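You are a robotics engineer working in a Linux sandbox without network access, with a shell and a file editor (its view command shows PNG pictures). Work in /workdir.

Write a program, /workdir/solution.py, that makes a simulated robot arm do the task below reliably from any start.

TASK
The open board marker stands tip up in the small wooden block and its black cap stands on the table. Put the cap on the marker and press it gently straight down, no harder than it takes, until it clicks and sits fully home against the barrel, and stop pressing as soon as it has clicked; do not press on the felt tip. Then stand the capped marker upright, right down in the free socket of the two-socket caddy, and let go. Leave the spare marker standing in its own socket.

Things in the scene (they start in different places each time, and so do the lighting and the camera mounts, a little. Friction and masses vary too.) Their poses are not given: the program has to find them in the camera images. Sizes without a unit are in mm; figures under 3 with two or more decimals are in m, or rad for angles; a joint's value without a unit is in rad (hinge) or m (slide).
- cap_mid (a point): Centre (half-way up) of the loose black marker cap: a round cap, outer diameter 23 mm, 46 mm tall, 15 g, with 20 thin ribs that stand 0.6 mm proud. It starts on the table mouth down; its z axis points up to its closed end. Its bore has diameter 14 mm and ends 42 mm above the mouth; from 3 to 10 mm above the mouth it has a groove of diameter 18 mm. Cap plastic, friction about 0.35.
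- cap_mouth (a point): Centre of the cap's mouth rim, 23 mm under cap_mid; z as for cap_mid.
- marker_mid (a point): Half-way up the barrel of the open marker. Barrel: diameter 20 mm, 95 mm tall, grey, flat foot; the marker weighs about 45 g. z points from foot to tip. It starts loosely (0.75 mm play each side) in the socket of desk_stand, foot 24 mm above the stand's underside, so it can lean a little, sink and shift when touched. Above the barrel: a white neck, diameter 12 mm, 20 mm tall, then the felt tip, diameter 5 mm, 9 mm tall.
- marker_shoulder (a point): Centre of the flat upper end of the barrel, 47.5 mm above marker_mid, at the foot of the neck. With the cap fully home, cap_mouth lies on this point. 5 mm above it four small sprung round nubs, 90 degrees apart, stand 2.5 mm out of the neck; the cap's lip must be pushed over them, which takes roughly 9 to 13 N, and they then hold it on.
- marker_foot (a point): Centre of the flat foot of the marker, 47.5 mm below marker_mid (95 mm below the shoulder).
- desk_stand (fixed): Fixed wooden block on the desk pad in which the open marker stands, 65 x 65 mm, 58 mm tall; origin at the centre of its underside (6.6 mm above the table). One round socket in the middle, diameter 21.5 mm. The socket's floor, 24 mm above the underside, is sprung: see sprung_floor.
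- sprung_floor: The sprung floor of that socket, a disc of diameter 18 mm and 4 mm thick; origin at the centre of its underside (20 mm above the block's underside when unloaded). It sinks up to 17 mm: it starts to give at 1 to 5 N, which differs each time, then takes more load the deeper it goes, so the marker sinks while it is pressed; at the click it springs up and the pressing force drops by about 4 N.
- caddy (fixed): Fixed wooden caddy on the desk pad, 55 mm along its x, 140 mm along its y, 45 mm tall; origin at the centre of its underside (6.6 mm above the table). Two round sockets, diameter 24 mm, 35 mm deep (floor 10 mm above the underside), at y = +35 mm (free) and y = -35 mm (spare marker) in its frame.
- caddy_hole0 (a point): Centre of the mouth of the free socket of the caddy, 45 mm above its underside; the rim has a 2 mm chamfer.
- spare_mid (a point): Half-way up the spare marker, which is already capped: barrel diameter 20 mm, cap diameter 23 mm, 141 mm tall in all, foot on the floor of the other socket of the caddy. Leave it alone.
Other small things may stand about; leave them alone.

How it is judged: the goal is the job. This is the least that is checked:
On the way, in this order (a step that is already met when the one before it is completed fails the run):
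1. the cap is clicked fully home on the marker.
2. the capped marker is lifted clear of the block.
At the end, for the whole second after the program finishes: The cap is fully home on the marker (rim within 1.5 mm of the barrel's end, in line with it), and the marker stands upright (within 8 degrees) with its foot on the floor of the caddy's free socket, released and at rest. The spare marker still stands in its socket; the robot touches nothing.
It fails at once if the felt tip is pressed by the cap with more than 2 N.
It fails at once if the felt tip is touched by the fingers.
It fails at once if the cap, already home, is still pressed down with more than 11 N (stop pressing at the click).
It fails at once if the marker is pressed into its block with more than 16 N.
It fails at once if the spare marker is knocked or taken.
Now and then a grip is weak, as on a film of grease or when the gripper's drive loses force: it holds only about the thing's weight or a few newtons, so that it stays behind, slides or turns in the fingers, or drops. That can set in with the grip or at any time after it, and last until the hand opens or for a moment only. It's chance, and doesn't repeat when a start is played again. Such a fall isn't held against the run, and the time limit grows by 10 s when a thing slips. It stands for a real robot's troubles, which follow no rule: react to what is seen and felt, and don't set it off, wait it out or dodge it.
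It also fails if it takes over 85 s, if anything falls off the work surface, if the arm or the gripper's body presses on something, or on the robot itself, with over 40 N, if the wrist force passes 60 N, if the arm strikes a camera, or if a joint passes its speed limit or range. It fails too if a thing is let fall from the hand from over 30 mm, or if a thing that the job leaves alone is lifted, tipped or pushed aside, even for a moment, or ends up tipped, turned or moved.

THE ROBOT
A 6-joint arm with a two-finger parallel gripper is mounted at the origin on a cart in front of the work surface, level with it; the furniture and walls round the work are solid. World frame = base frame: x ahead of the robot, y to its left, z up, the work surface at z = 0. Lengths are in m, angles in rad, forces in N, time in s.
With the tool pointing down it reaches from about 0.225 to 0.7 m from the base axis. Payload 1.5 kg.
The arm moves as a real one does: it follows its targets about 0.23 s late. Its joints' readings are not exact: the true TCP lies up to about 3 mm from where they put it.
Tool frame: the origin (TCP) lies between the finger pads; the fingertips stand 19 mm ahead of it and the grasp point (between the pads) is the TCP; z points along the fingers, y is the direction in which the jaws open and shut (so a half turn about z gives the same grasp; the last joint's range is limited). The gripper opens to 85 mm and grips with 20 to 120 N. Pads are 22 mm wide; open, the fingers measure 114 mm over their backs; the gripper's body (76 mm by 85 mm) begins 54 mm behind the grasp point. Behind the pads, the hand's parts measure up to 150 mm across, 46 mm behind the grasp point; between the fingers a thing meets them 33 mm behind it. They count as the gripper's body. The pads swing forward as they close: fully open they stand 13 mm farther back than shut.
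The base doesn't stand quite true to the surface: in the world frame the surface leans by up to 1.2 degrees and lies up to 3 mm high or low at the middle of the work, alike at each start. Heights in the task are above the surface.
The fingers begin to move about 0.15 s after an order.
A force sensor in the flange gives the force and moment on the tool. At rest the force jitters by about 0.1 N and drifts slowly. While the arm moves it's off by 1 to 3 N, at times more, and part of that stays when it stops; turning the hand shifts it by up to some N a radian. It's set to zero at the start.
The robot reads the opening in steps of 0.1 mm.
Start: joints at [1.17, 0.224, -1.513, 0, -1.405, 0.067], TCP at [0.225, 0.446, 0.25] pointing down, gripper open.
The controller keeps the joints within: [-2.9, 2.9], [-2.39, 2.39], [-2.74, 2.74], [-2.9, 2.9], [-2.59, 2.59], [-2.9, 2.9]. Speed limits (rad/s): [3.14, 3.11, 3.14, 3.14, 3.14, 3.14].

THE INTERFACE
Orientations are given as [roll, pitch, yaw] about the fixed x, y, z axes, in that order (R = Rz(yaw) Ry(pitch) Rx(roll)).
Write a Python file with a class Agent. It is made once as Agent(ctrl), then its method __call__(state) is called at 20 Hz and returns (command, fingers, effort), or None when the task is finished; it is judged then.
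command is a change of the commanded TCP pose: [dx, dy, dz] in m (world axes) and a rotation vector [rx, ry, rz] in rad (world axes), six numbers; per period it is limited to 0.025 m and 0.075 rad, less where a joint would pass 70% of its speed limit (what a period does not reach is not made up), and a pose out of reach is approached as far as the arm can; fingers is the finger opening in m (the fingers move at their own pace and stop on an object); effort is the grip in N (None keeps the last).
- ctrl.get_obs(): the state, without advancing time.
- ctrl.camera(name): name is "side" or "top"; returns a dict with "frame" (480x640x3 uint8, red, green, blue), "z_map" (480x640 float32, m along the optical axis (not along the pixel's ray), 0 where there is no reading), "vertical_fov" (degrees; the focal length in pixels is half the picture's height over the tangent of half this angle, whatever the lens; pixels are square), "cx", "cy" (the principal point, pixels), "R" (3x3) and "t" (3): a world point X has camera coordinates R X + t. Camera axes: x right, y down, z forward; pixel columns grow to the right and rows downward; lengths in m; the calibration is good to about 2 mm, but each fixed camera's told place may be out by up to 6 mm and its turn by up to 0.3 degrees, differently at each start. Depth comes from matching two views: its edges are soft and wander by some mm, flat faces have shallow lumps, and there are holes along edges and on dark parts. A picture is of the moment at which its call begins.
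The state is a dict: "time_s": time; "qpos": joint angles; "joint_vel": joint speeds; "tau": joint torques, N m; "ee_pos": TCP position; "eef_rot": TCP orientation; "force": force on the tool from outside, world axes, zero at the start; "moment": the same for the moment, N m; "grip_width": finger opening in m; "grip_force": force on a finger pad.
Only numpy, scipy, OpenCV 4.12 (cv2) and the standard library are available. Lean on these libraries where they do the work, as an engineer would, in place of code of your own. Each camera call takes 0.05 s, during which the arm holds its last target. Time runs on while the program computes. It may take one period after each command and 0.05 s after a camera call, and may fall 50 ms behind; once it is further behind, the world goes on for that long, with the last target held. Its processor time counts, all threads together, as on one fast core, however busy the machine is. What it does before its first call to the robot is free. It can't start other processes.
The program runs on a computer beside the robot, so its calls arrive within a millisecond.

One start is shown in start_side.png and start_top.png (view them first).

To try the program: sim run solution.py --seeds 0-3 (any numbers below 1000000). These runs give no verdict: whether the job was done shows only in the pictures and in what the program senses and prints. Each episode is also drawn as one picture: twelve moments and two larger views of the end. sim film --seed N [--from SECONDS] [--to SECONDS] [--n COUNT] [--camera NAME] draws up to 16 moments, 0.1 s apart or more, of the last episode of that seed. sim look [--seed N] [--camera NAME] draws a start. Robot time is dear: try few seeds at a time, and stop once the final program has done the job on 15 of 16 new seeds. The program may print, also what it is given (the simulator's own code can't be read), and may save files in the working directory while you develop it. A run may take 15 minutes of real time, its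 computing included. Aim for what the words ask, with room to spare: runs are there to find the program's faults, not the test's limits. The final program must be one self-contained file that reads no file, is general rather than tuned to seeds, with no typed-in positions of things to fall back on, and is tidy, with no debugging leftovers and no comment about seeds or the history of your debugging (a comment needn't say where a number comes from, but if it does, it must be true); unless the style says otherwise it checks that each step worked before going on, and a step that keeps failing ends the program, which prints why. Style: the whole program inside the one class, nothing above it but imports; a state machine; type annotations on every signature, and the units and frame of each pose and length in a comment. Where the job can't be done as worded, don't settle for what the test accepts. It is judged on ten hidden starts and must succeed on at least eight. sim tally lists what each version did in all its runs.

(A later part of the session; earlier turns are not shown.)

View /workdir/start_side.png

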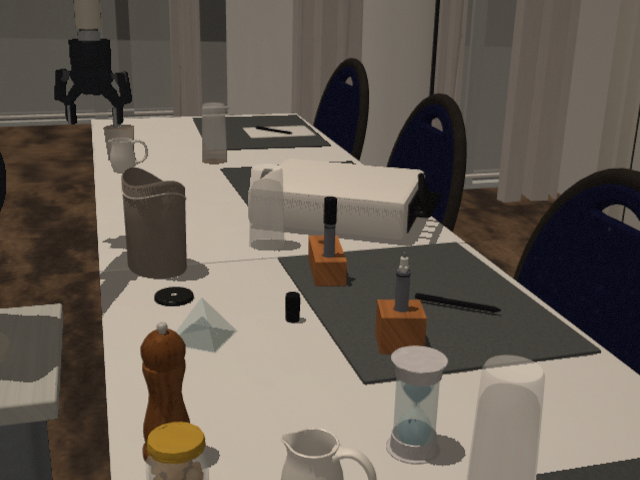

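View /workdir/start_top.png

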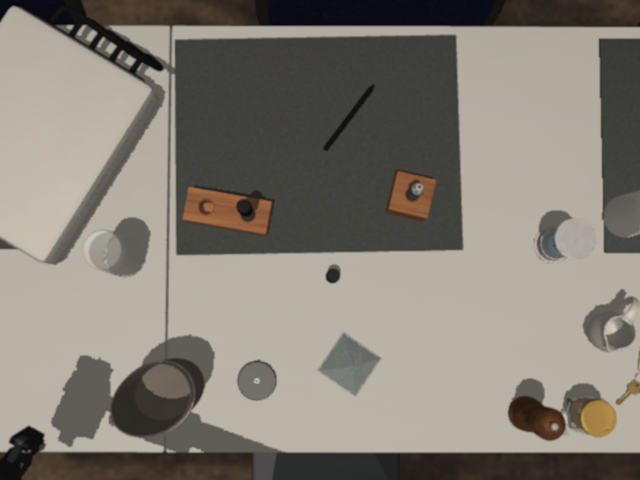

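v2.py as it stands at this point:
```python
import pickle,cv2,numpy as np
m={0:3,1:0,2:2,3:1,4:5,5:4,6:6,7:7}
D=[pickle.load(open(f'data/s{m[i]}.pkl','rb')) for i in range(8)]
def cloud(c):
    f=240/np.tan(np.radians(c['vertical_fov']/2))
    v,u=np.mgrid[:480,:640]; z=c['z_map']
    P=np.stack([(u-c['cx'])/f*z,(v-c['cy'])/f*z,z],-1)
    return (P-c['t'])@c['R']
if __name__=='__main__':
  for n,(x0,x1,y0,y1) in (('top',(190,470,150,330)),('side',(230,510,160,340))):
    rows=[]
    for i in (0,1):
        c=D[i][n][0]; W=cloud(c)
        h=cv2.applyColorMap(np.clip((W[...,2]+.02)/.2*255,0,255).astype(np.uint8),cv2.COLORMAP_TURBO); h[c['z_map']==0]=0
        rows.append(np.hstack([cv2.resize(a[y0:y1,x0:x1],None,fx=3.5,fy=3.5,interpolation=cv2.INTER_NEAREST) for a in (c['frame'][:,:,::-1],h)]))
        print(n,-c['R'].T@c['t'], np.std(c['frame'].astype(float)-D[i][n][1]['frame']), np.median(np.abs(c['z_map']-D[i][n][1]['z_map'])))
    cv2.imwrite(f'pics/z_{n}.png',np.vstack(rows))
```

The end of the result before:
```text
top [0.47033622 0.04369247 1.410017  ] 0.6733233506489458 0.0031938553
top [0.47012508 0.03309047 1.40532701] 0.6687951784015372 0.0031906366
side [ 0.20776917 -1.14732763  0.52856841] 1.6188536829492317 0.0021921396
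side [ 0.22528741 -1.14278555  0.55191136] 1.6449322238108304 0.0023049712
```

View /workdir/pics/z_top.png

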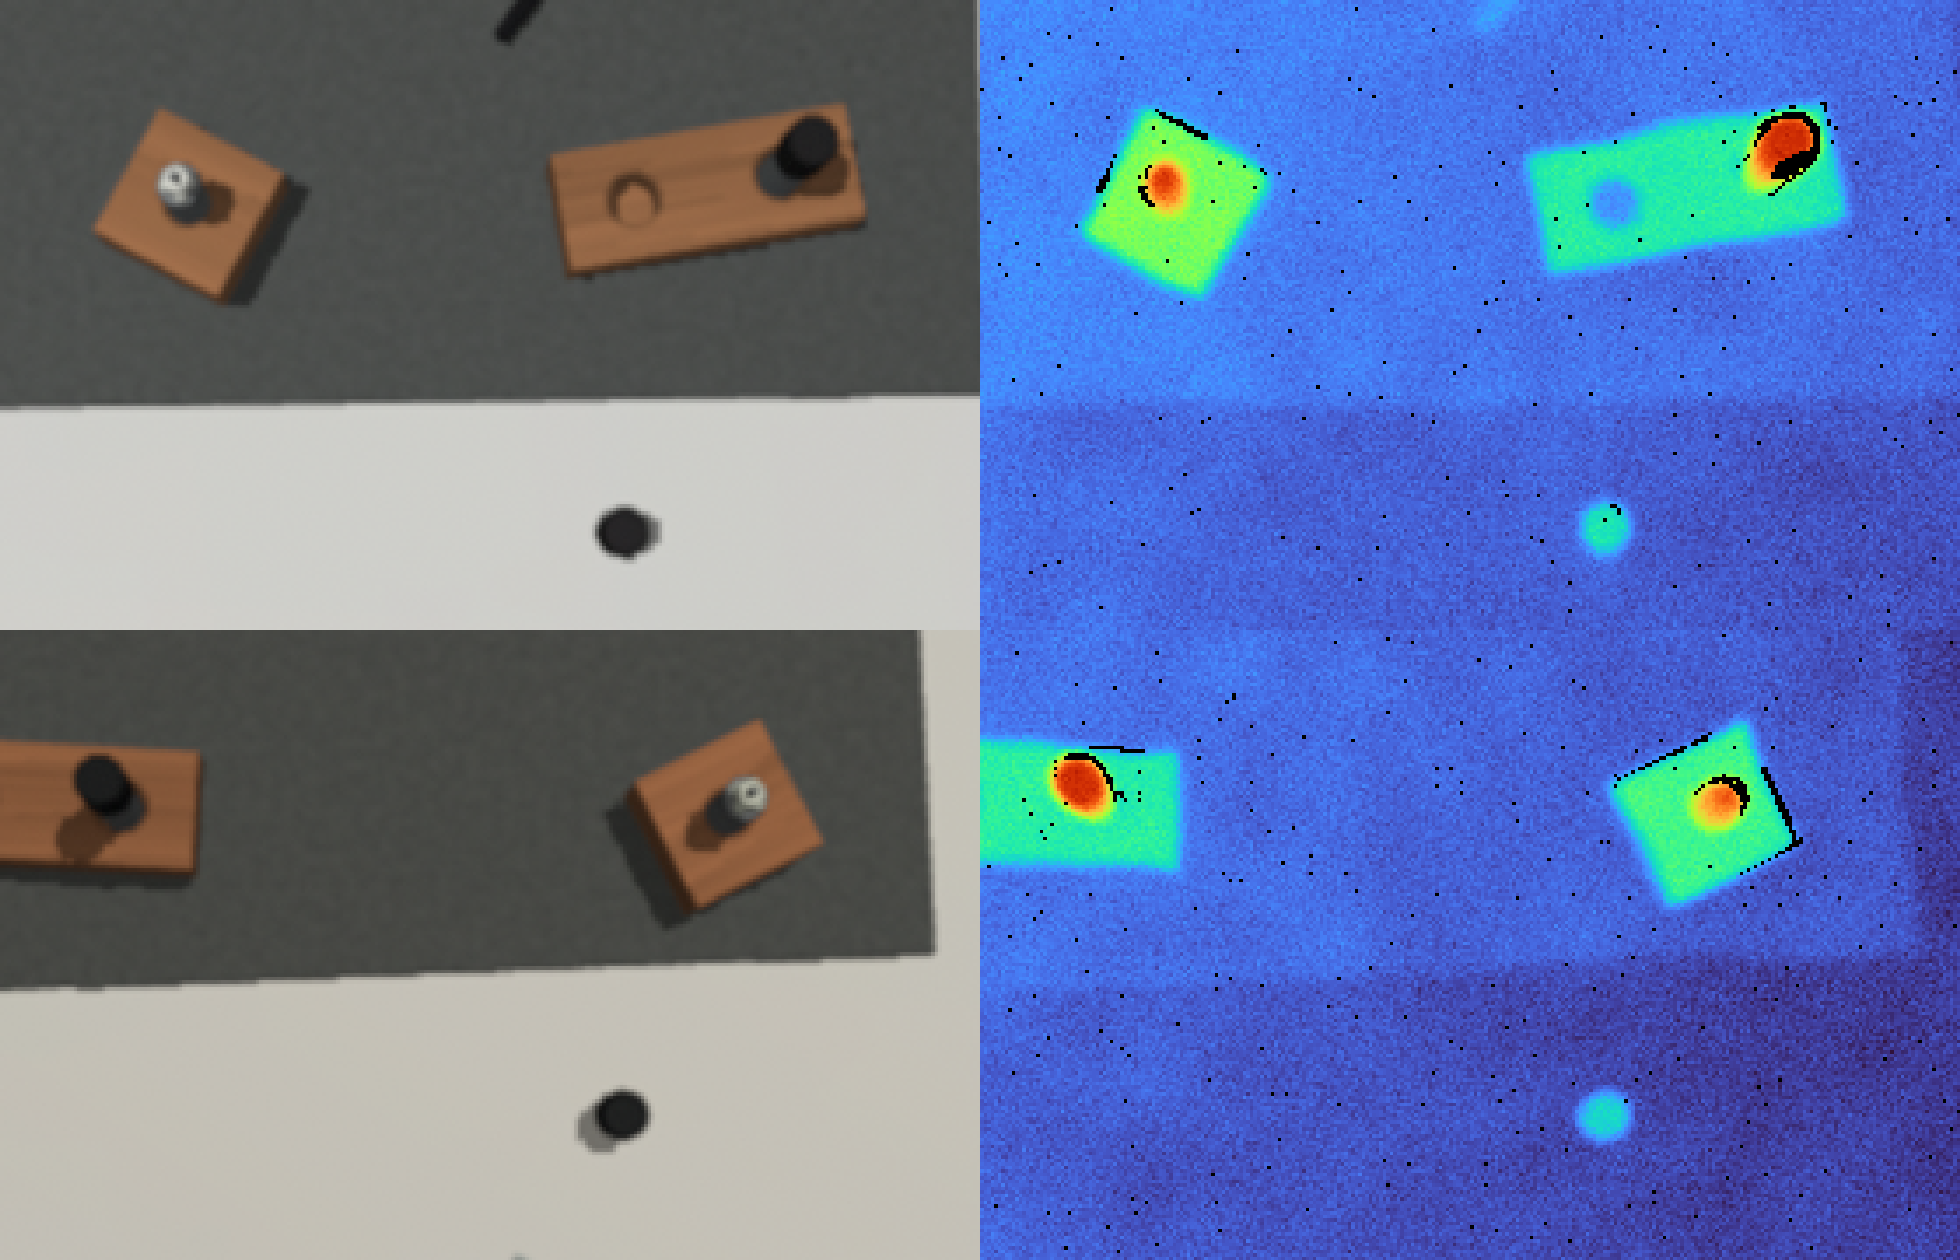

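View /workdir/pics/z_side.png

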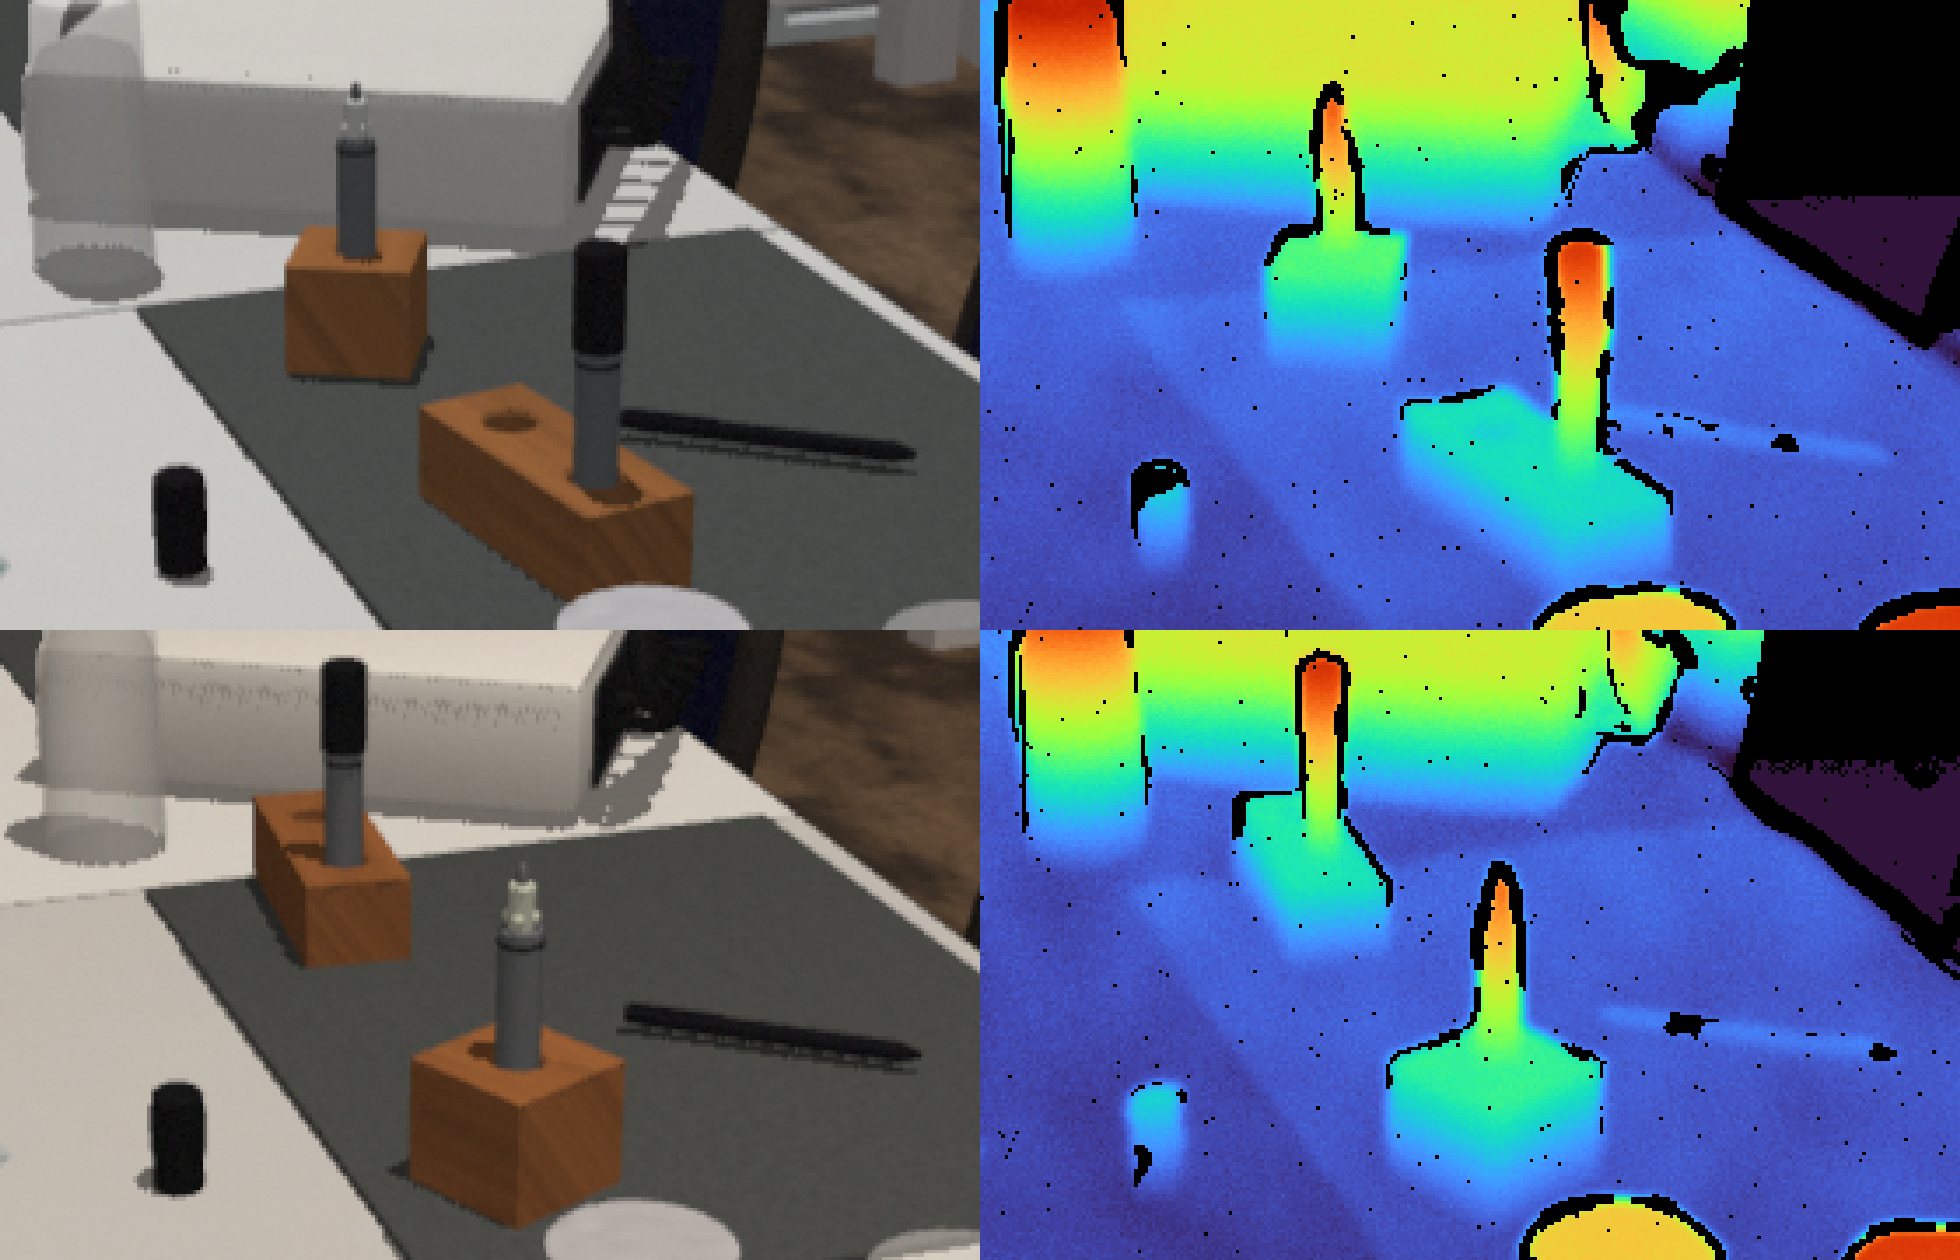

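```bash
cd /workdir; cat > v3.py <<'E'
from v2 import *
np.set_printoptions(precision=4,suppress=True,linewidth=200)
def avg(cs):
    c=dict(cs[0]); Z=np.stack([k['z_map'] for k in cs]); n=(Z>0).sum(0)
    c['z_map']=np.where(n>0,Z.sum(0)/np.maximum(n,1),0); c['frame']=np.mean([k['frame'] for k in cs],0); return c
res=[]
for i,d in enumerate(D):
    for n in ('top','side'):
        c=avg(d[n]); W=cloud(c); ok=(c['z_map']>0)&(abs(W[...,2])<.02)&(W[...,0]>.22)&(W[...,0]<.8)&(abs(W[...,1])<.45)&(c['frame'].mean(2)>120)
        P=W[ok]; A=np.c_[P[:,0]-.5,P[:,1],np.ones(len(P))]; w=np.ones(len(P),bool)
        for k in range(5):
            p=np.linalg.lstsq(A[w],P[w,2],rcond=None)[0]; r=P[:,2]-A@p; w=abs(r)<2.5*r[w].std()
        H=W[...,2]-p[0]*(W[...,0]-.5)-p[1]*W[...,1]-p[2]
        F=c['frame']; wood=(F[...,0]-F[...,2]>40)&(W[...,0]>.45)&(abs(W[...,1])<.35)
        pad=(abs(H-.006)<.01)&(F.mean(2)<100)&(abs(W[...,1]-0.05)<.2)&(W[...,0]>.55)&(W[...,0]<.8)
        print(i,n,np.degrees(p[:2]),p[2]*1e3,'rms',r[w].std()*1e3,'pad',np.median(H[pad])*1e3, 'blk',np.median(H[wood&(H>.058)&(H<.075)])*1e3,'cad',np.median(H[wood&(H>.045)&(H<.058)])*1e3)
        if i<3:
            h=cv2.applyColorMap(np.clip((cv2.blur(H,(3,3))+.01)/.02*255,0,255).astype(np.uint8),cv2.COLORMAP_TURBO); res.append(h)
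    # straightness of the near table edge in top view
    g=avg(d['top'])['frame'].mean(2); us=np.r_[190:240,420:500,60:160,240:420:4]; vs=[]
    for u in us:
        s=-np.diff(g[425:479,u]); k=s.argmax(); k=np.clip(k,3,len(s)-4); ww=np.maximum(s[k-3:k+4],0); vs.append(425+(ww*np.arange(k-3,k+4)).sum()/ww.sum())
    print('   edge',np.polyfit((us-303)/300,vs,2))
cv2.imwrite('pics/res.png',np.vstack([np.hstack(res[0::2]),np.hstack(res[1::2])]))
E
python3 v3.py
```

View /workdir/pics/res.png

```text
0 top [0.0723 1.0832] 1.7367311929755942 rms 1.9560588641262238 pad 7.039221632740133 blk 64.8380178781381 cad 50.675002784122725
0 side [-0.1544  1.2202] -4.651161356331825 rms 1.269997235922057 pad 7.238092090731341 blk 63.06934509242734 cad 50.443371061241386
   edge [ -7.8161   5.5455 466.8516]
1 top [0.0232 1.3063] -3.6415825768534273 rms 1.9661139145797233 pad 6.905372026562382 blk 64.22728548524174 cad 51.47296969069745
1 side [0.0946 0.9859] -6.83293948316207 rms 1.188670365595558 pad 6.57320278386986 blk 64.04718381463178 cad 51.34604005005748
   edge [ -0.1222  -6.2305 449.134 ]
2 top [0.2604 1.206 ] 0.5715763323088686 rms 2.009154397779585 pad 6.780078823209935 blk 63.979450883447754 cad 51.431688597112746
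2 side [0.3687 1.2853] 1.4609878749746652 rms 1.2965707674466633 pad 6.680678895157447 blk 63.09454326295419 cad 50.85979361414258
   edge [ 17.5611  -4.4168 445.8344]
3 top [0.1215 0.8652] 4.125159971370263 rms 2.0282281225093977 pad 6.226408474451104 blk 64.04074843156882 cad 51.12449329590967
3 side [0.2474 0.7855] -7.474126442264609 rms 1.1993713649433138 pad 7.017523123401976 blk 63.313996871194284 cad 51.67110872494379
   edge [ -0.527   -3.6812 452.5675]
4 top [-0.0213  1.1333] -5.309831831120498 rms 1.9474599295941994 pad 6.452896537478482 blk 64.35923955344863 cad 51.2051107716169
4 side [0.0129 1.2482] -1.25270750667223 rms 1.1225086705585359 pad 6.441855339929566 blk 62.81572833312099 cad 50.35410294216779
   edge [-33.6126  12.7185 474.0194]
5 top [0.0915 1.0977] -9.63942854761215 rms 1.9926001439676175 pad 6.546957561392478 blk 63.512211625041004 cad 51.191500175128546
5 side [0.2839 1.2655] 3.5750424843381126 rms 1.1912357081846754 pad 6.665810248692428 blk 63.562558291069976 cad 50.56347548844172
   edge [ -1.7324  -4.9108 459.3615]
6 top [0.2334 0.9601] 2.502396943035767 rms 1.9873232706508621 pad 6.476811107453651 blk 65.22234858036869 cad 50.901691670529935
6 side [0.3421 1.0408] -1.816682541776937 rms 1.1845769729769322 pad 6.624529960248885 blk 63.33746138753252 cad 52.299842668737284
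   edge [ -0.13     6.7731 451.4582]
7 top [0.4426 1.1671] -3.830752851103524 rms 1.9920158679670699 pad 7.076090233054297 blk 64.2312099102349 cad 50.93738729627002
7 side [0.1196 1.043 ] -2.9529884588403164 rms 1.209705309251242 pad 6.676480830486623 blk 64.57863405743417 cad 50.67799407724258
   edge [ -0.1672  -7.109  452.1071]
```

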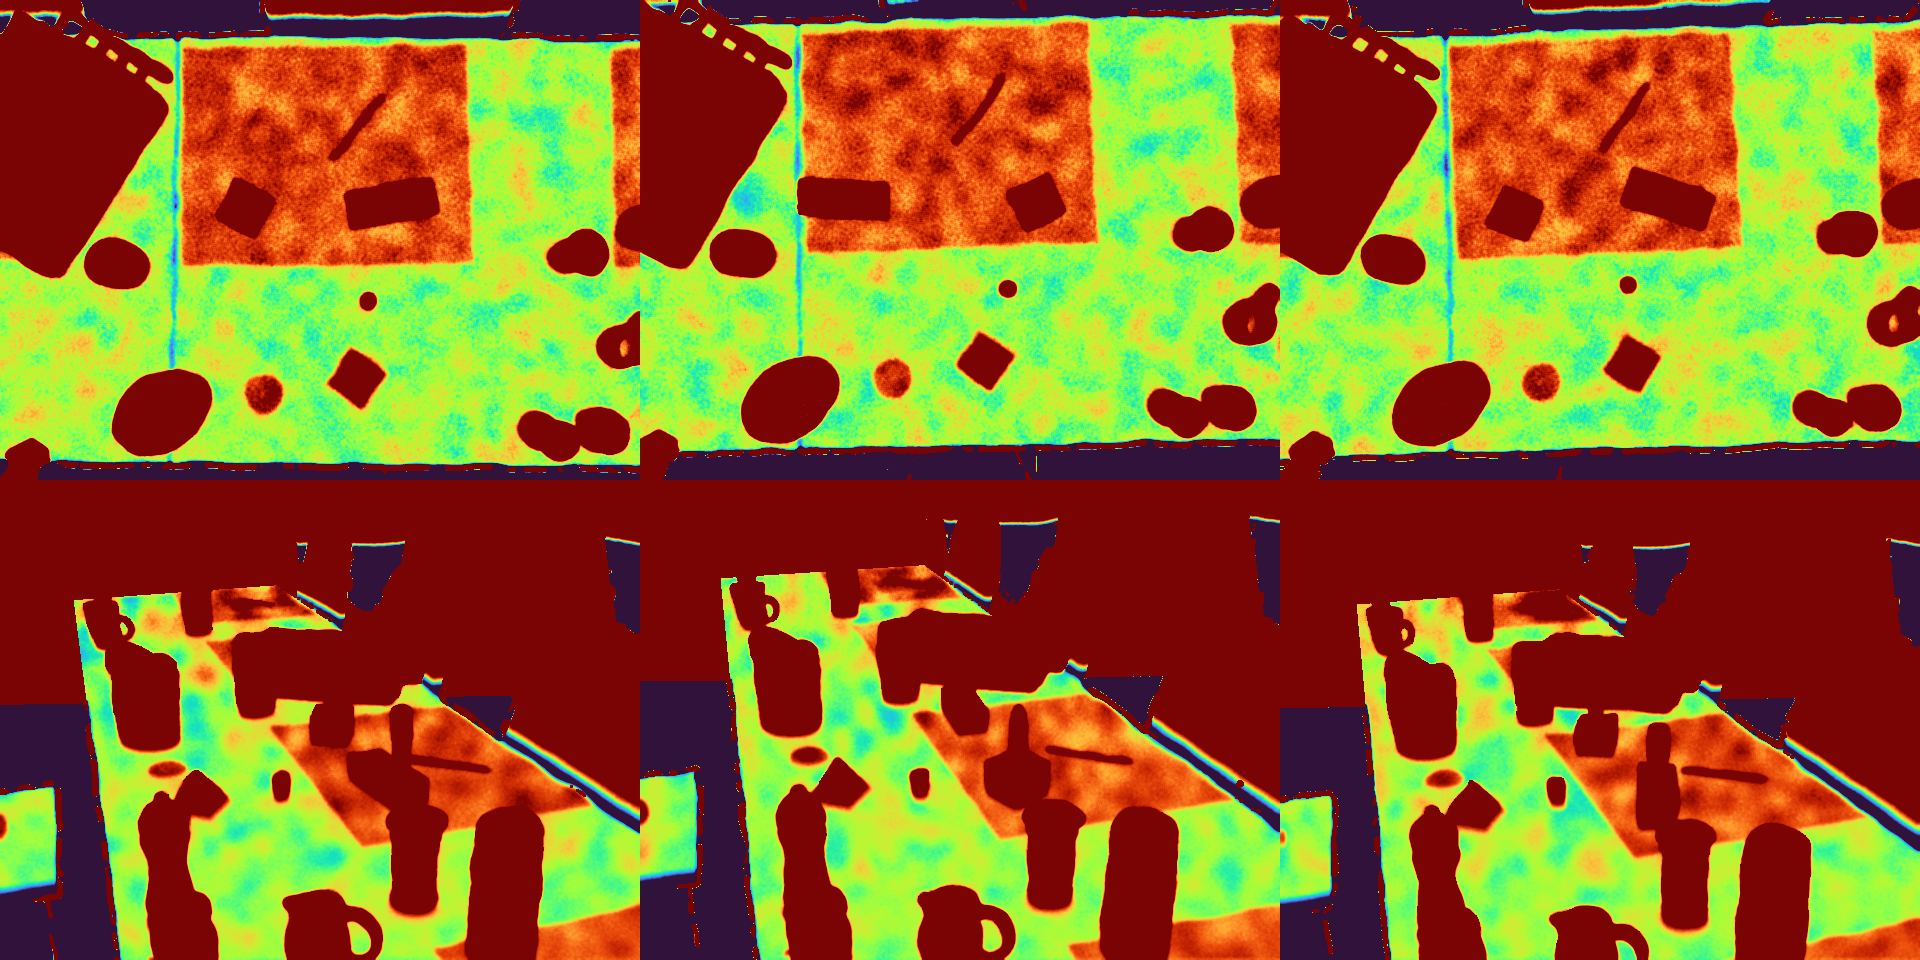

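```bash
cd /workdir; cat > p1.py <<'E'
from v2 import *
from scipy import ndimage, optimize, spatial
np.set_printoptions(precision=2,suppress=True,linewidth=200)
def avg(cs):
    c=dict(cs[0]); Z=np.stack([k['z_map'] for k in cs]); n=(Z>0).sum(0)
    c['z_map']=np.where(n>0,Z.sum(0)/np.maximum(n,1),0); c['frame']=np.mean([k['frame'] for k in cs],0).astype(np.float32); return c
def level(c):
    W=cloud(c)[::3,::3]; ok=(c['z_map'][::3,::3]>0)&(abs(W[...,2])<.02)&(W[...,0]>.22)&(W[...,0]<.8)&(abs(W[...,1])<.45)&(c['frame'][::3,::3].mean(2)>120)
    P=W[ok]; A=np.c_[P[:,0],P[:,1],np.ones(len(P))]; w=np.ones(len(P),bool)
    for k in range(5):
        p=np.linalg.lstsq(A[w],P[w,2],rcond=None)[0]; r=P[:,2]-A@p; w=abs(r)<2.5*r[w].std()
    n=np.array([-p[0],-p[1],1]); n/=np.linalg.norm(n); y=np.cross(n,[1,0,0]); y/=np.linalg.norm(y); T=np.c_[np.cross(y,n),y,n]
    c=dict(c); c['t']=c['t']+c['R']@[0,0,p[2]]; c['R']=c['R']@T; c['f']=240/np.tan(np.radians(c['vertical_fov']/2)); return c
def proj(c,X):
    P=np.asarray(X)@c['R'].T+c['t']; return P[...,:2]/P[...,2:]*c['f']+[c['cx'],c['cy']]
def cyl(base,r,h,axis=(0,0,1)):
    a=np.linspace(0,2*np.pi,32,endpoint=False); ring=r*np.c_[np.cos(a),np.sin(a),0*a]
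    return np.r_[ring+base,ring+base+h*np.array(axis)]
def rect(x,y,yaw,sx,sy,z):
    c,s=np.cos(yaw),np.sin(yaw); q=np.array([[1,1],[-1,1],[-1,-1],[1,-1]])*[sx/2,sy/2]
    return np.c_[q@[[c,s],[-s,c]]+[x,y],[z]*4]
def fit(c,img,model,p,reaches=(4,2,1.5),sign=0,keep=None,dbg=None):
    p=np.array(p,float)
    for reach in reaches:
        uv=proj(c,model(p)); poly=uv[spatial.ConvexHull(uv).vertices]; poly=np.r_[poly,poly[:1]]
        e=np.diff(poly,axis=0); L=np.linalg.norm(e,axis=1); S=np.r_[0,np.cumsum(L)]; s=np.arange(.5,S[-1],1.); k=np.searchsorted(S,s)-1
        pts=poly[k]+e[k]*((s-S[k])/L[k])[:,None]; nr=np.c_[e[k,1],-e[k,0]]/L[k,None]
        if keep: m=keep(pts,nr); pts,nr=pts[m],nr[m]
        o=np.arange(-reach,reach+.01,.1); q=pts[:,None]+o[None,:,None]*nr[:,None]
        f=lambda q:cv2.remap(img,q[...,0].astype(np.float32),q[...,1].astype(np.float32),cv2.INTER_CUBIC)
        g=f(q+.75*nr[:,None])-f(q-.75*nr[:,None]); g=g*sign if sign else abs(g)
        j=g.argmax(1); st=g.max(1); ok=(j>0)&(j<len(o)-1)&(st>4); E=q[np.arange(len(j)),j][ok]
        def res(z):
            eq=spatial.ConvexHull(proj(c,model(p+z[:-1]*1e-3))).equations
            return np.r_[(E@eq[:,:2].T+eq[:,2]).max(1)-z[-1],z[-1]]
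        r=optimize.least_squares(res,np.zeros(len(p)+1),loss='cauchy',f_scale=.3,x_scale='jac'); p=p+r.x[:-1]*1e-3
    if dbg is not None: dbg.append((E,proj(c,model(p))))
    return p,r.x[-1],np.median(abs(r.fun)),ok.mean()
if __name__=='__main__':
  for i,d in enumerate(D):
    c=level(avg(d['top'])); s=level(avg(d['side'])); W=cloud(c); F=c['frame']; H=W[...,2]
    wood=(F[...,0]>1.5*F[...,2])&(F[...,0]-F[...,2]>30)&(H>.04)&(H<.075)&(c['z_map']>0)
    n,lab,st,_=cv2.connectedComponentsWithStats(wood.astype(np.uint8))
    for k in range(1,n):
        if st[k,4]<500: continue
        P=W[lab==k]; (x,y),(a,b),ang=cv2.minAreaRect((P[:,:2]*1000).astype(np.float32)); yaw=np.radians(ang)
        if a>b: a,b,yaw=b,a,yaw+np.pi/2
        if abs(a-65)<8 and abs(b-65)<8: dims=(.065,.065,.0646)
        elif abs(a-55)<8 and abs(b-140)<12: dims=(.055,.14,.0516)
        else: continue
        r=fit(c,np.ascontiguousarray(F[...,0]),lambda p:rect(*p,*dims),[x/1e3,y/1e3,yaw])
        r2=fit(c,F[...,0]-F[...,2],lambda p:rect(*p,*dims),[x/1e3,y/1e3,yaw],sign=-1)
        print(i,dims[1],np.array([x,y]),r[0][:2]*1e3,np.array(r[1:]),(r2[0]-r[0])[:2]*1e3,np.array(r2[1:]))
        if dims[0]==.065:
            blk=r[0]
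            # neck centroid
            u=proj(c,[blk[0],blk[1],.1456]); vv,uu=np.mgrid[:480,:640]; m=np.hypot(uu-u[0],vv-u[1])<8; w=np.clip(F[...,2]-90,0,30)*m
            print('    neck px offset',np.array([(w*uu).sum(),(w*vv).sum()])/w.sum()-u)
    m=(H>.035)&(H<.056)&(c['z_map']>0)&(F.max(2)<90)&~wood
    n,lab,st,_=cv2.connectedComponentsWithStats(m.astype(np.uint8))
    for k in range(1,n):
        P=W[lab==k]
        if 50<st[k,4]<220 and abs(st[k,2]-st[k,3])<4 and .35<P[:,0].mean()<.55 and abs(P[:,1].mean())<.2:
            r=fit(c,F.mean(2),lambda p:cyl([*p,0],.012,.045),P.mean(0)[:2],sign=1)
            u=proj(s,[*r[0],.023]).astype(int); G=s['frame'].mean(2); win=G[u[1]-30:u[1]+30,u[0]-20:u[0]+20]<70; yy,xx=np.nonzero(win)
            uv=np.array([xx.mean()-20,yy.mean()-30])+u; ray=np.array([(uv[0]-s['cx'])/s['f'],(uv[1]-s['cy'])/s['f'],1])@s['R']; o=-s['t']@s['R']; p0=o+ray*(.023-o[2])/ray[2]
            r2=fit(s,G,lambda p:cyl([*p,0],.012,.045),p0[:2],sign=1)
            print(i,'cap',r[0]*1e3,np.array(r[1:]),'side-top',(r2[0]-r[0])*1e3,np.array(r2[1:]))
E
python3 p1.py
```

```text
0 0.14 [652.82 -76.15] [651.64 -75.83] [0.15 0.15 0.98] [-1.21  0.72] [0.81 0.19 0.97]
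0 0.065 [642.98 165.45] [642.01 166.16] [0.14 0.14 1.  ] [-0.53  0.27] [0.35 0.18 1.  ]
    neck px offset [-0.21  1.27]
0 cap [490.43 -38.44] [-0.39  0.22  0.9 ] side-top [-4.55  3.12] [-0.14  0.23  0.99]
1 0.065 [ 616.07 -103.71] [ 614.67 -102.73] [0.19 0.12 1.  ] [-0.32 -0.07] [0.29 0.11 1.  ]
    neck px offset [-0.21  0.01]
1 0.14 [627.79 214.63] [626.9  214.84] [0.24 0.2  0.92] [-0.5  -1.06] [0.39 0.2  1.  ]
1 cap [476.19 -53.46] [-0.72  0.18  1.  ] side-top [ 8.55 -5.17] [-0.44  0.25  1.  ]
2 0.14 [641.02 -87.43] [640.89 -87.58] [0.27 0.14 0.99] [-0.03  0.  ] [0.28 0.13 0.97]
2 0.065 [623.38 170.5 ] [621.02 169.48] [0.22 0.11 1.  ] [-0.52  0.1 ] [0.41 0.19 1.  ]
    neck px offset [-0.54  1.15]
2 cap [499.09 -14.49] [-0.62  0.12  1.  ] side-top [-3.69  3.26] [-0.43  0.23  0.99]
3 0.14 [606.29 158.45] [604.78 158.59] [0.1 0.1 1. ] [-0.59 -0.31] [0.37 0.16 1.  ]
3 0.065 [ 607.8  -115.83] [ 605.72 -114.54] [0.11 0.12 1.  ] [-0.69  0.03] [0.33 0.18 1.  ]
    neck px offset [-1.33  1.44]
3 cap [492.63  51.49] [-0.43  0.13  1.  ] side-top [4.01 7.96] [-0.38  0.3   1.  ]
4 0.065 [654.02 184.16] [651.55 182.  ] [0.25 0.14 1.  ] [-0.44  0.13] [0.4  0.19 1.  ]
    neck px offset [0.69 1.41]
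4 0.14 [ 631.53 -111.82] [ 629.88 -111.96] [0.18 0.12 0.99] [0.15 0.43] [0.31 0.19 0.98]
4 cap [500.27 -64.9 ] [-0.73  0.16  1.  ] side-top [ 2.94 -7.26] [-0.24  0.25  0.99]
5 0.14 [650.03 198.64] [648.68 198.79] [0.26 0.14 0.99] [-0.53 -0.15] [0.49 0.18 1.  ]
5 0.065 [ 604.06 -116.  ] [ 602.38 -113.34] [0.31 0.12 1.  ] [0.01 0.24] [0.39 0.17 1.  ]
    neck px offset [-0.42  1.33]
5 cap [484.31  53.33] [-0.44  0.16  1.  ] side-top [-3.51 -2.62] [-0.39  0.22  1.  ]
6 0.14 [661.23 -99.63] [660.11 -97.93] [0.18 0.13 0.98] [-0.01  0.28] [0.26 0.15 0.97]
6 0.065 [634.59 169.11] [632.36 168.05] [0.2  0.13 1.  ] [-0.08 -0.06] [0.26 0.15 1.  ]
    neck px offset [0.77 0.43]
6 cap [470.91  90.96] [-0.41  0.13  1.  ] side-top [ 5.28 11.84] [-0.28  0.24  1.  ]
7 0.14 [640.29 204.28] [639.65 204.6 ] [0.22 0.16 0.96] [ 0.02 -0.43] [0.23 0.17 0.98]
7 0.065 [622.47 -80.37] [620.94 -78.42] [0.27 0.14 1.  ] [0.03 0.4 ] [0.4  0.19 1.  ]
    neck px offset [-0.35  0.68]
7 cap [502.44  40.1 ] [-0.34  0.16  1.  ] side-top [-5.85  6.11] [-0.34  0.21  1.  ]
```

```bash
cd /workdir; cat > ex1.py <<'E'
import sys; sys.path.insert(0,'/workdir')
import numpy as np, pickle, cv2
from scipy.spatial.transform import Rotation as Rot
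from p1 import avg, level, proj, cyl, rect, fit, cloud
def frame(c0,c1):
    T=c0['R'].T@c1['R']; o=c0['R'].T@(c1['t']-c0['t']); return T,o
class Agent:
    def __init__(s, ctrl):
        s.c=ctrl; s.g=s.run(); s.log=[]; s.im=[]; s.w=.085; s.eff=20; s.tag=''
    def __call__(s, st):
        s.st=st; s.pos=np.array(st['ee_pos'])
        if not s.log: s.cmd=s.pos.copy(); s.R=Rot.from_euler('xyz',st['eef_rot'])
        try: d=next(s.g)
        except StopIteration:
            pickle.dump((s.log,s.im),open('/workdir/data/ex1.pkl','wb')); return None
        s.log.append(dict(st,cmd=s.cmd.copy(),tag=s.tag))
        return (np.zeros(6) if d is None else d),s.w,s.eff
    def snap(s,n,tag):
        c=avg([s.c.camera(n) for i in range(2)]); s.im.append((tag,n,c,s.st)); return c
    def wait(s,n):
        for i in range(n): yield
    def move(s,p,R=None,v=.25,settle=10):
        p=s.T@np.array(p)+s.o; p0=s.cmd.copy(); rv=(R*s.R.inv()).as_rotvec() if R is not None else np.zeros(3)
        n=int(max(6,1.5*np.linalg.norm(p-p0)/v/.05,1.5*np.linalg.norm(rv)/.06)); a0=0
        for i in range(1,n+1):
            u=i/n; a=u*u*(3-2*u); d=np.r_[p-p0,rv]*(a-a0); a0=a; s.cmd=s.cmd+d[:3]; yield d
        if R is not None: s.R=R
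        yield from s.wait(settle)
        print(s.tag,round(s.st['time_s'],2),'err',np.round((s.pos-s.cmd)*1e3,2),'F',np.round(s.st['force'],2))
    def run(s):
        c0=avg([s.c.camera('top') for i in range(3)]); s0=avg([s.c.camera('side') for i in range(3)])
        c=level(c0); sd=level(s0); s.im+= [('start','top',c0,s.st),('start','side',s0,s.st)]
        T1,o1=frame(c0,c); T2,o2=frame(s0,sd); s.T=Rot.from_matrix([T1,T2]).mean().as_matrix(); s.o=(o1+o2)/2
        # seed 0 figures, exploration only
        cap=np.array([.49043,-.03844]); blk=np.array([.64201,.16616]); off=np.array([-.0023,.0016])
        o=-sd['t']@sd['R']; d=blk-o[:2]; d/=np.linalg.norm(d); l=np.array([d[1],-d[0]])
        R=Rot.from_matrix(s.T)*Rot.from_euler('xyz',[np.pi,0,np.arctan2(l[1],l[0])])
        g=cap+off; s.tag='hover'; s.w=0
        yield from s.move([*g,.24],R,settle=0); yield from s.move([*g,.09]); s.snap('side','shut'); s.snap('top','shut')
        s.w=.055; s.tag='open'; yield from s.wait(15); s.tag='down'; yield from s.move([*g,.042]); s.snap('side','around')
        s.w=0; s.tag='close'; yield from s.wait(25); s.snap('side','closed'); print(s.st['grip_width'],s.st['grip_force'])
        s.w=.045; s.tag='rel'; yield from s.wait(12); yield from s.move([*g,.09],settle=0); yield from s.move([g[0]-.1,g[1]+.08,.16]); k=s.snap('top','look'); s.snap('side','look')
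        c2=dict(c); r=fit(c,k['frame'].mean(2),lambda p:cyl([*p,0],.0115,.045),cap,reaches=(6,3,1.5),sign=1); print('cap',r)
        sh=(g-r[0])@d; print('shift d',sh)
        off=off+d*(sh-off@d); g=cap+np.array([-.0023,.0016])
        yield from s.move([*g,.09],settle=0); yield from s.move([*g,.042]); s.w=0; s.eff=40; s.tag='close2'; yield from s.wait(20); print(s.st['grip_width'],s.st['grip_force'])
        s.tag='lift'; yield from s.move([*g,.21]); s.snap('side','lifted')
        m=blk+(g-r[0]); s.tag='over'; yield from s.move([*m,.21]);  s.snap('side','over'); s.snap('top','over')
        yield from s.move([*m,.042+.1546+.004]);  s.snap('side','over2'); yield from s.wait(10); f0=s.st['force'][2]
        s.tag='press'; peak=0
        for i in range(300):
            dd=-s.T[:,2]*.005*.05; s.cmd=s.cmd+dd; yield np.r_[dd,0,0,0]
            f=s.st['force'][2]-f0; peak=max(peak,f)
            if i%40==39: s.snap('side','p%d'%i)
            if f>14 or (peak>7 and f<peak-2.5): break
        s.tag='hold'; yield from s.wait(20); s.snap('side','end')
        s.tag='up'; yield from s.move([*m,.23],v=.05); s.snap('side','up')
E
sim run ex1.py --seeds 0; cat > sh.py <<'E'
import pickle,cv2,numpy as np,sys
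np.set_printoptions(precision=2,suppress=True,linewidth=200)
log,im=pickle.load(open('data/ex1.pkl','rb'))
from p1 import proj
T=[]
for tag,n,c,st in im[2:]:
    c=dict(c,f=240/np.tan(np.radians(c['vertical_fov']/2)))
    u=proj(c,np.array(st['ee_pos'])-[0,0,.02]).astype(int)
    if tag=='look': u=proj(c,[.49,-.04,.02]).astype(int)
    a=cv2.getRectSubPix(c['frame'],(90,110),(float(u[0]),float(u[1])))[:,:,::-1]
    a=cv2.resize((255*(a/255)**.65).astype(np.uint8),None,fx=4,fy=4,interpolation=cv2.INTER_NEAREST); cv2.putText(a,tag,(5,20),0,.7,(0,255,255),2); T.append(a)
while len(T)%5: T.append(T[0]*0)
cv2.imwrite('pics/ex.png',np.vstack([np.hstack(T[i:i+5]) for i in range(0,len(T),5)]))
for i,s in enumerate(log):
    if s['tag'] in('press','hold','up','close') and i%2==0 or i%8==0: print(s['tag'],round(s['time_s'],2),s['ee_pos']*1e3,(s['ee_pos']-s['cmd'])*1e3,s['force'],s['moment'],round(s['grip_width']*1e3,1),round(s['grip_force'],1))
E
python3 sh.py
```

View /workdir/pics/ex.png

```text
seed 0: stopped at 30.80 s: the program stopped with an error, or used up its computing time (30.8 s)
  peaks (forces smoothed over 0.04 s; joint_speed as a share of its limit): {'wrist_N': 10.21, 'joint_speed': 0.22}
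  printed:
    Traceback (most recent call last):
      File "/workdir/ex1.py", line 13, in __call__
        try: d=next(s.g)
               ~~~~^^^^^
    StopIteration
    
    During handling of the above exception, another exception occurred:
    
    Traceback (most recent call last):
      File "/workdir/ex1.py", line 15, in __call__
        pickle.dump((s.log,s.im),open('/workdir/data/ex1.pkl','wb')); return None
        ~~~~~~~~~~~^^^^^^^^^^^^^^^^^^^^^^^^^^^^^^^^^^^^^^^^^^^^^^^^^
    OSError: [Errno 27] File too large
    hover 3.6 err [-3.98  7.7   0.67] F [ 5.94 -8.4  -1.55]
    hover 4.95 err [ 0.55 -0.46  1.59] F [ 6.5  -8.07 -0.73]
    down 6.7 err [0.41 0.23 1.34] F [ 6.55 -7.83 -0.01]
    0.022244 20.95297102485347
    rel 9.05 err [ -4.87   1.44 -39.41] F [ 4.64 -9.16 -1.52]
    rel 10.4 err [0.68 0.12 0.27] F [ 6.67 -8.41 -0.17]
    cap (array([ 0.49, -0.04]), np.float64(0.0017582455319064977), np.float64(0.2546686269017151), np.float64(1.0))
    shift d -0.0012350248402769545
    rel 11.45 err [-21.53  16.64  14.1 ] F [ 6.86 -9.27 -1.89]
    rel 12.25 err [0.87 0.09 1.89] F [ 6.45 -7.76 -0.1 ]
    0.021574 38.890592992538586
    lift 14.75 err [-0.23  0.56 -0.67] F [ 6.27 -8.43 -1.12]
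    over 16.85 err [ 0.02 -0.29  0.91] F [ 6.27 -8.02 -0.81]
    over 17.85 err [0.21 0.12 0.96] F [ 5.74 -7.62 -1.24]
    up 30.7 err [0.12 0.09 0.47] F [ 7.14 -8.18 -1.1 ]
seed 0 drawn, picture: /workdir/pics/film_9_0.png
1 run
Traceback (most recent call last):
  File "/workdir/sh.py", line 3, in <module>
    log,im=pickle.load(open('data/ex1.pkl','rb'))
           ~~~~~~~~~~~^^^^^^^^^^^^^^^^^^^^^^^^^^^
_pickle.UnpicklingError: pickle data was truncated
```

```text
The path /workdir/pics/ex.png does not exist. Please provide a valid path.
```

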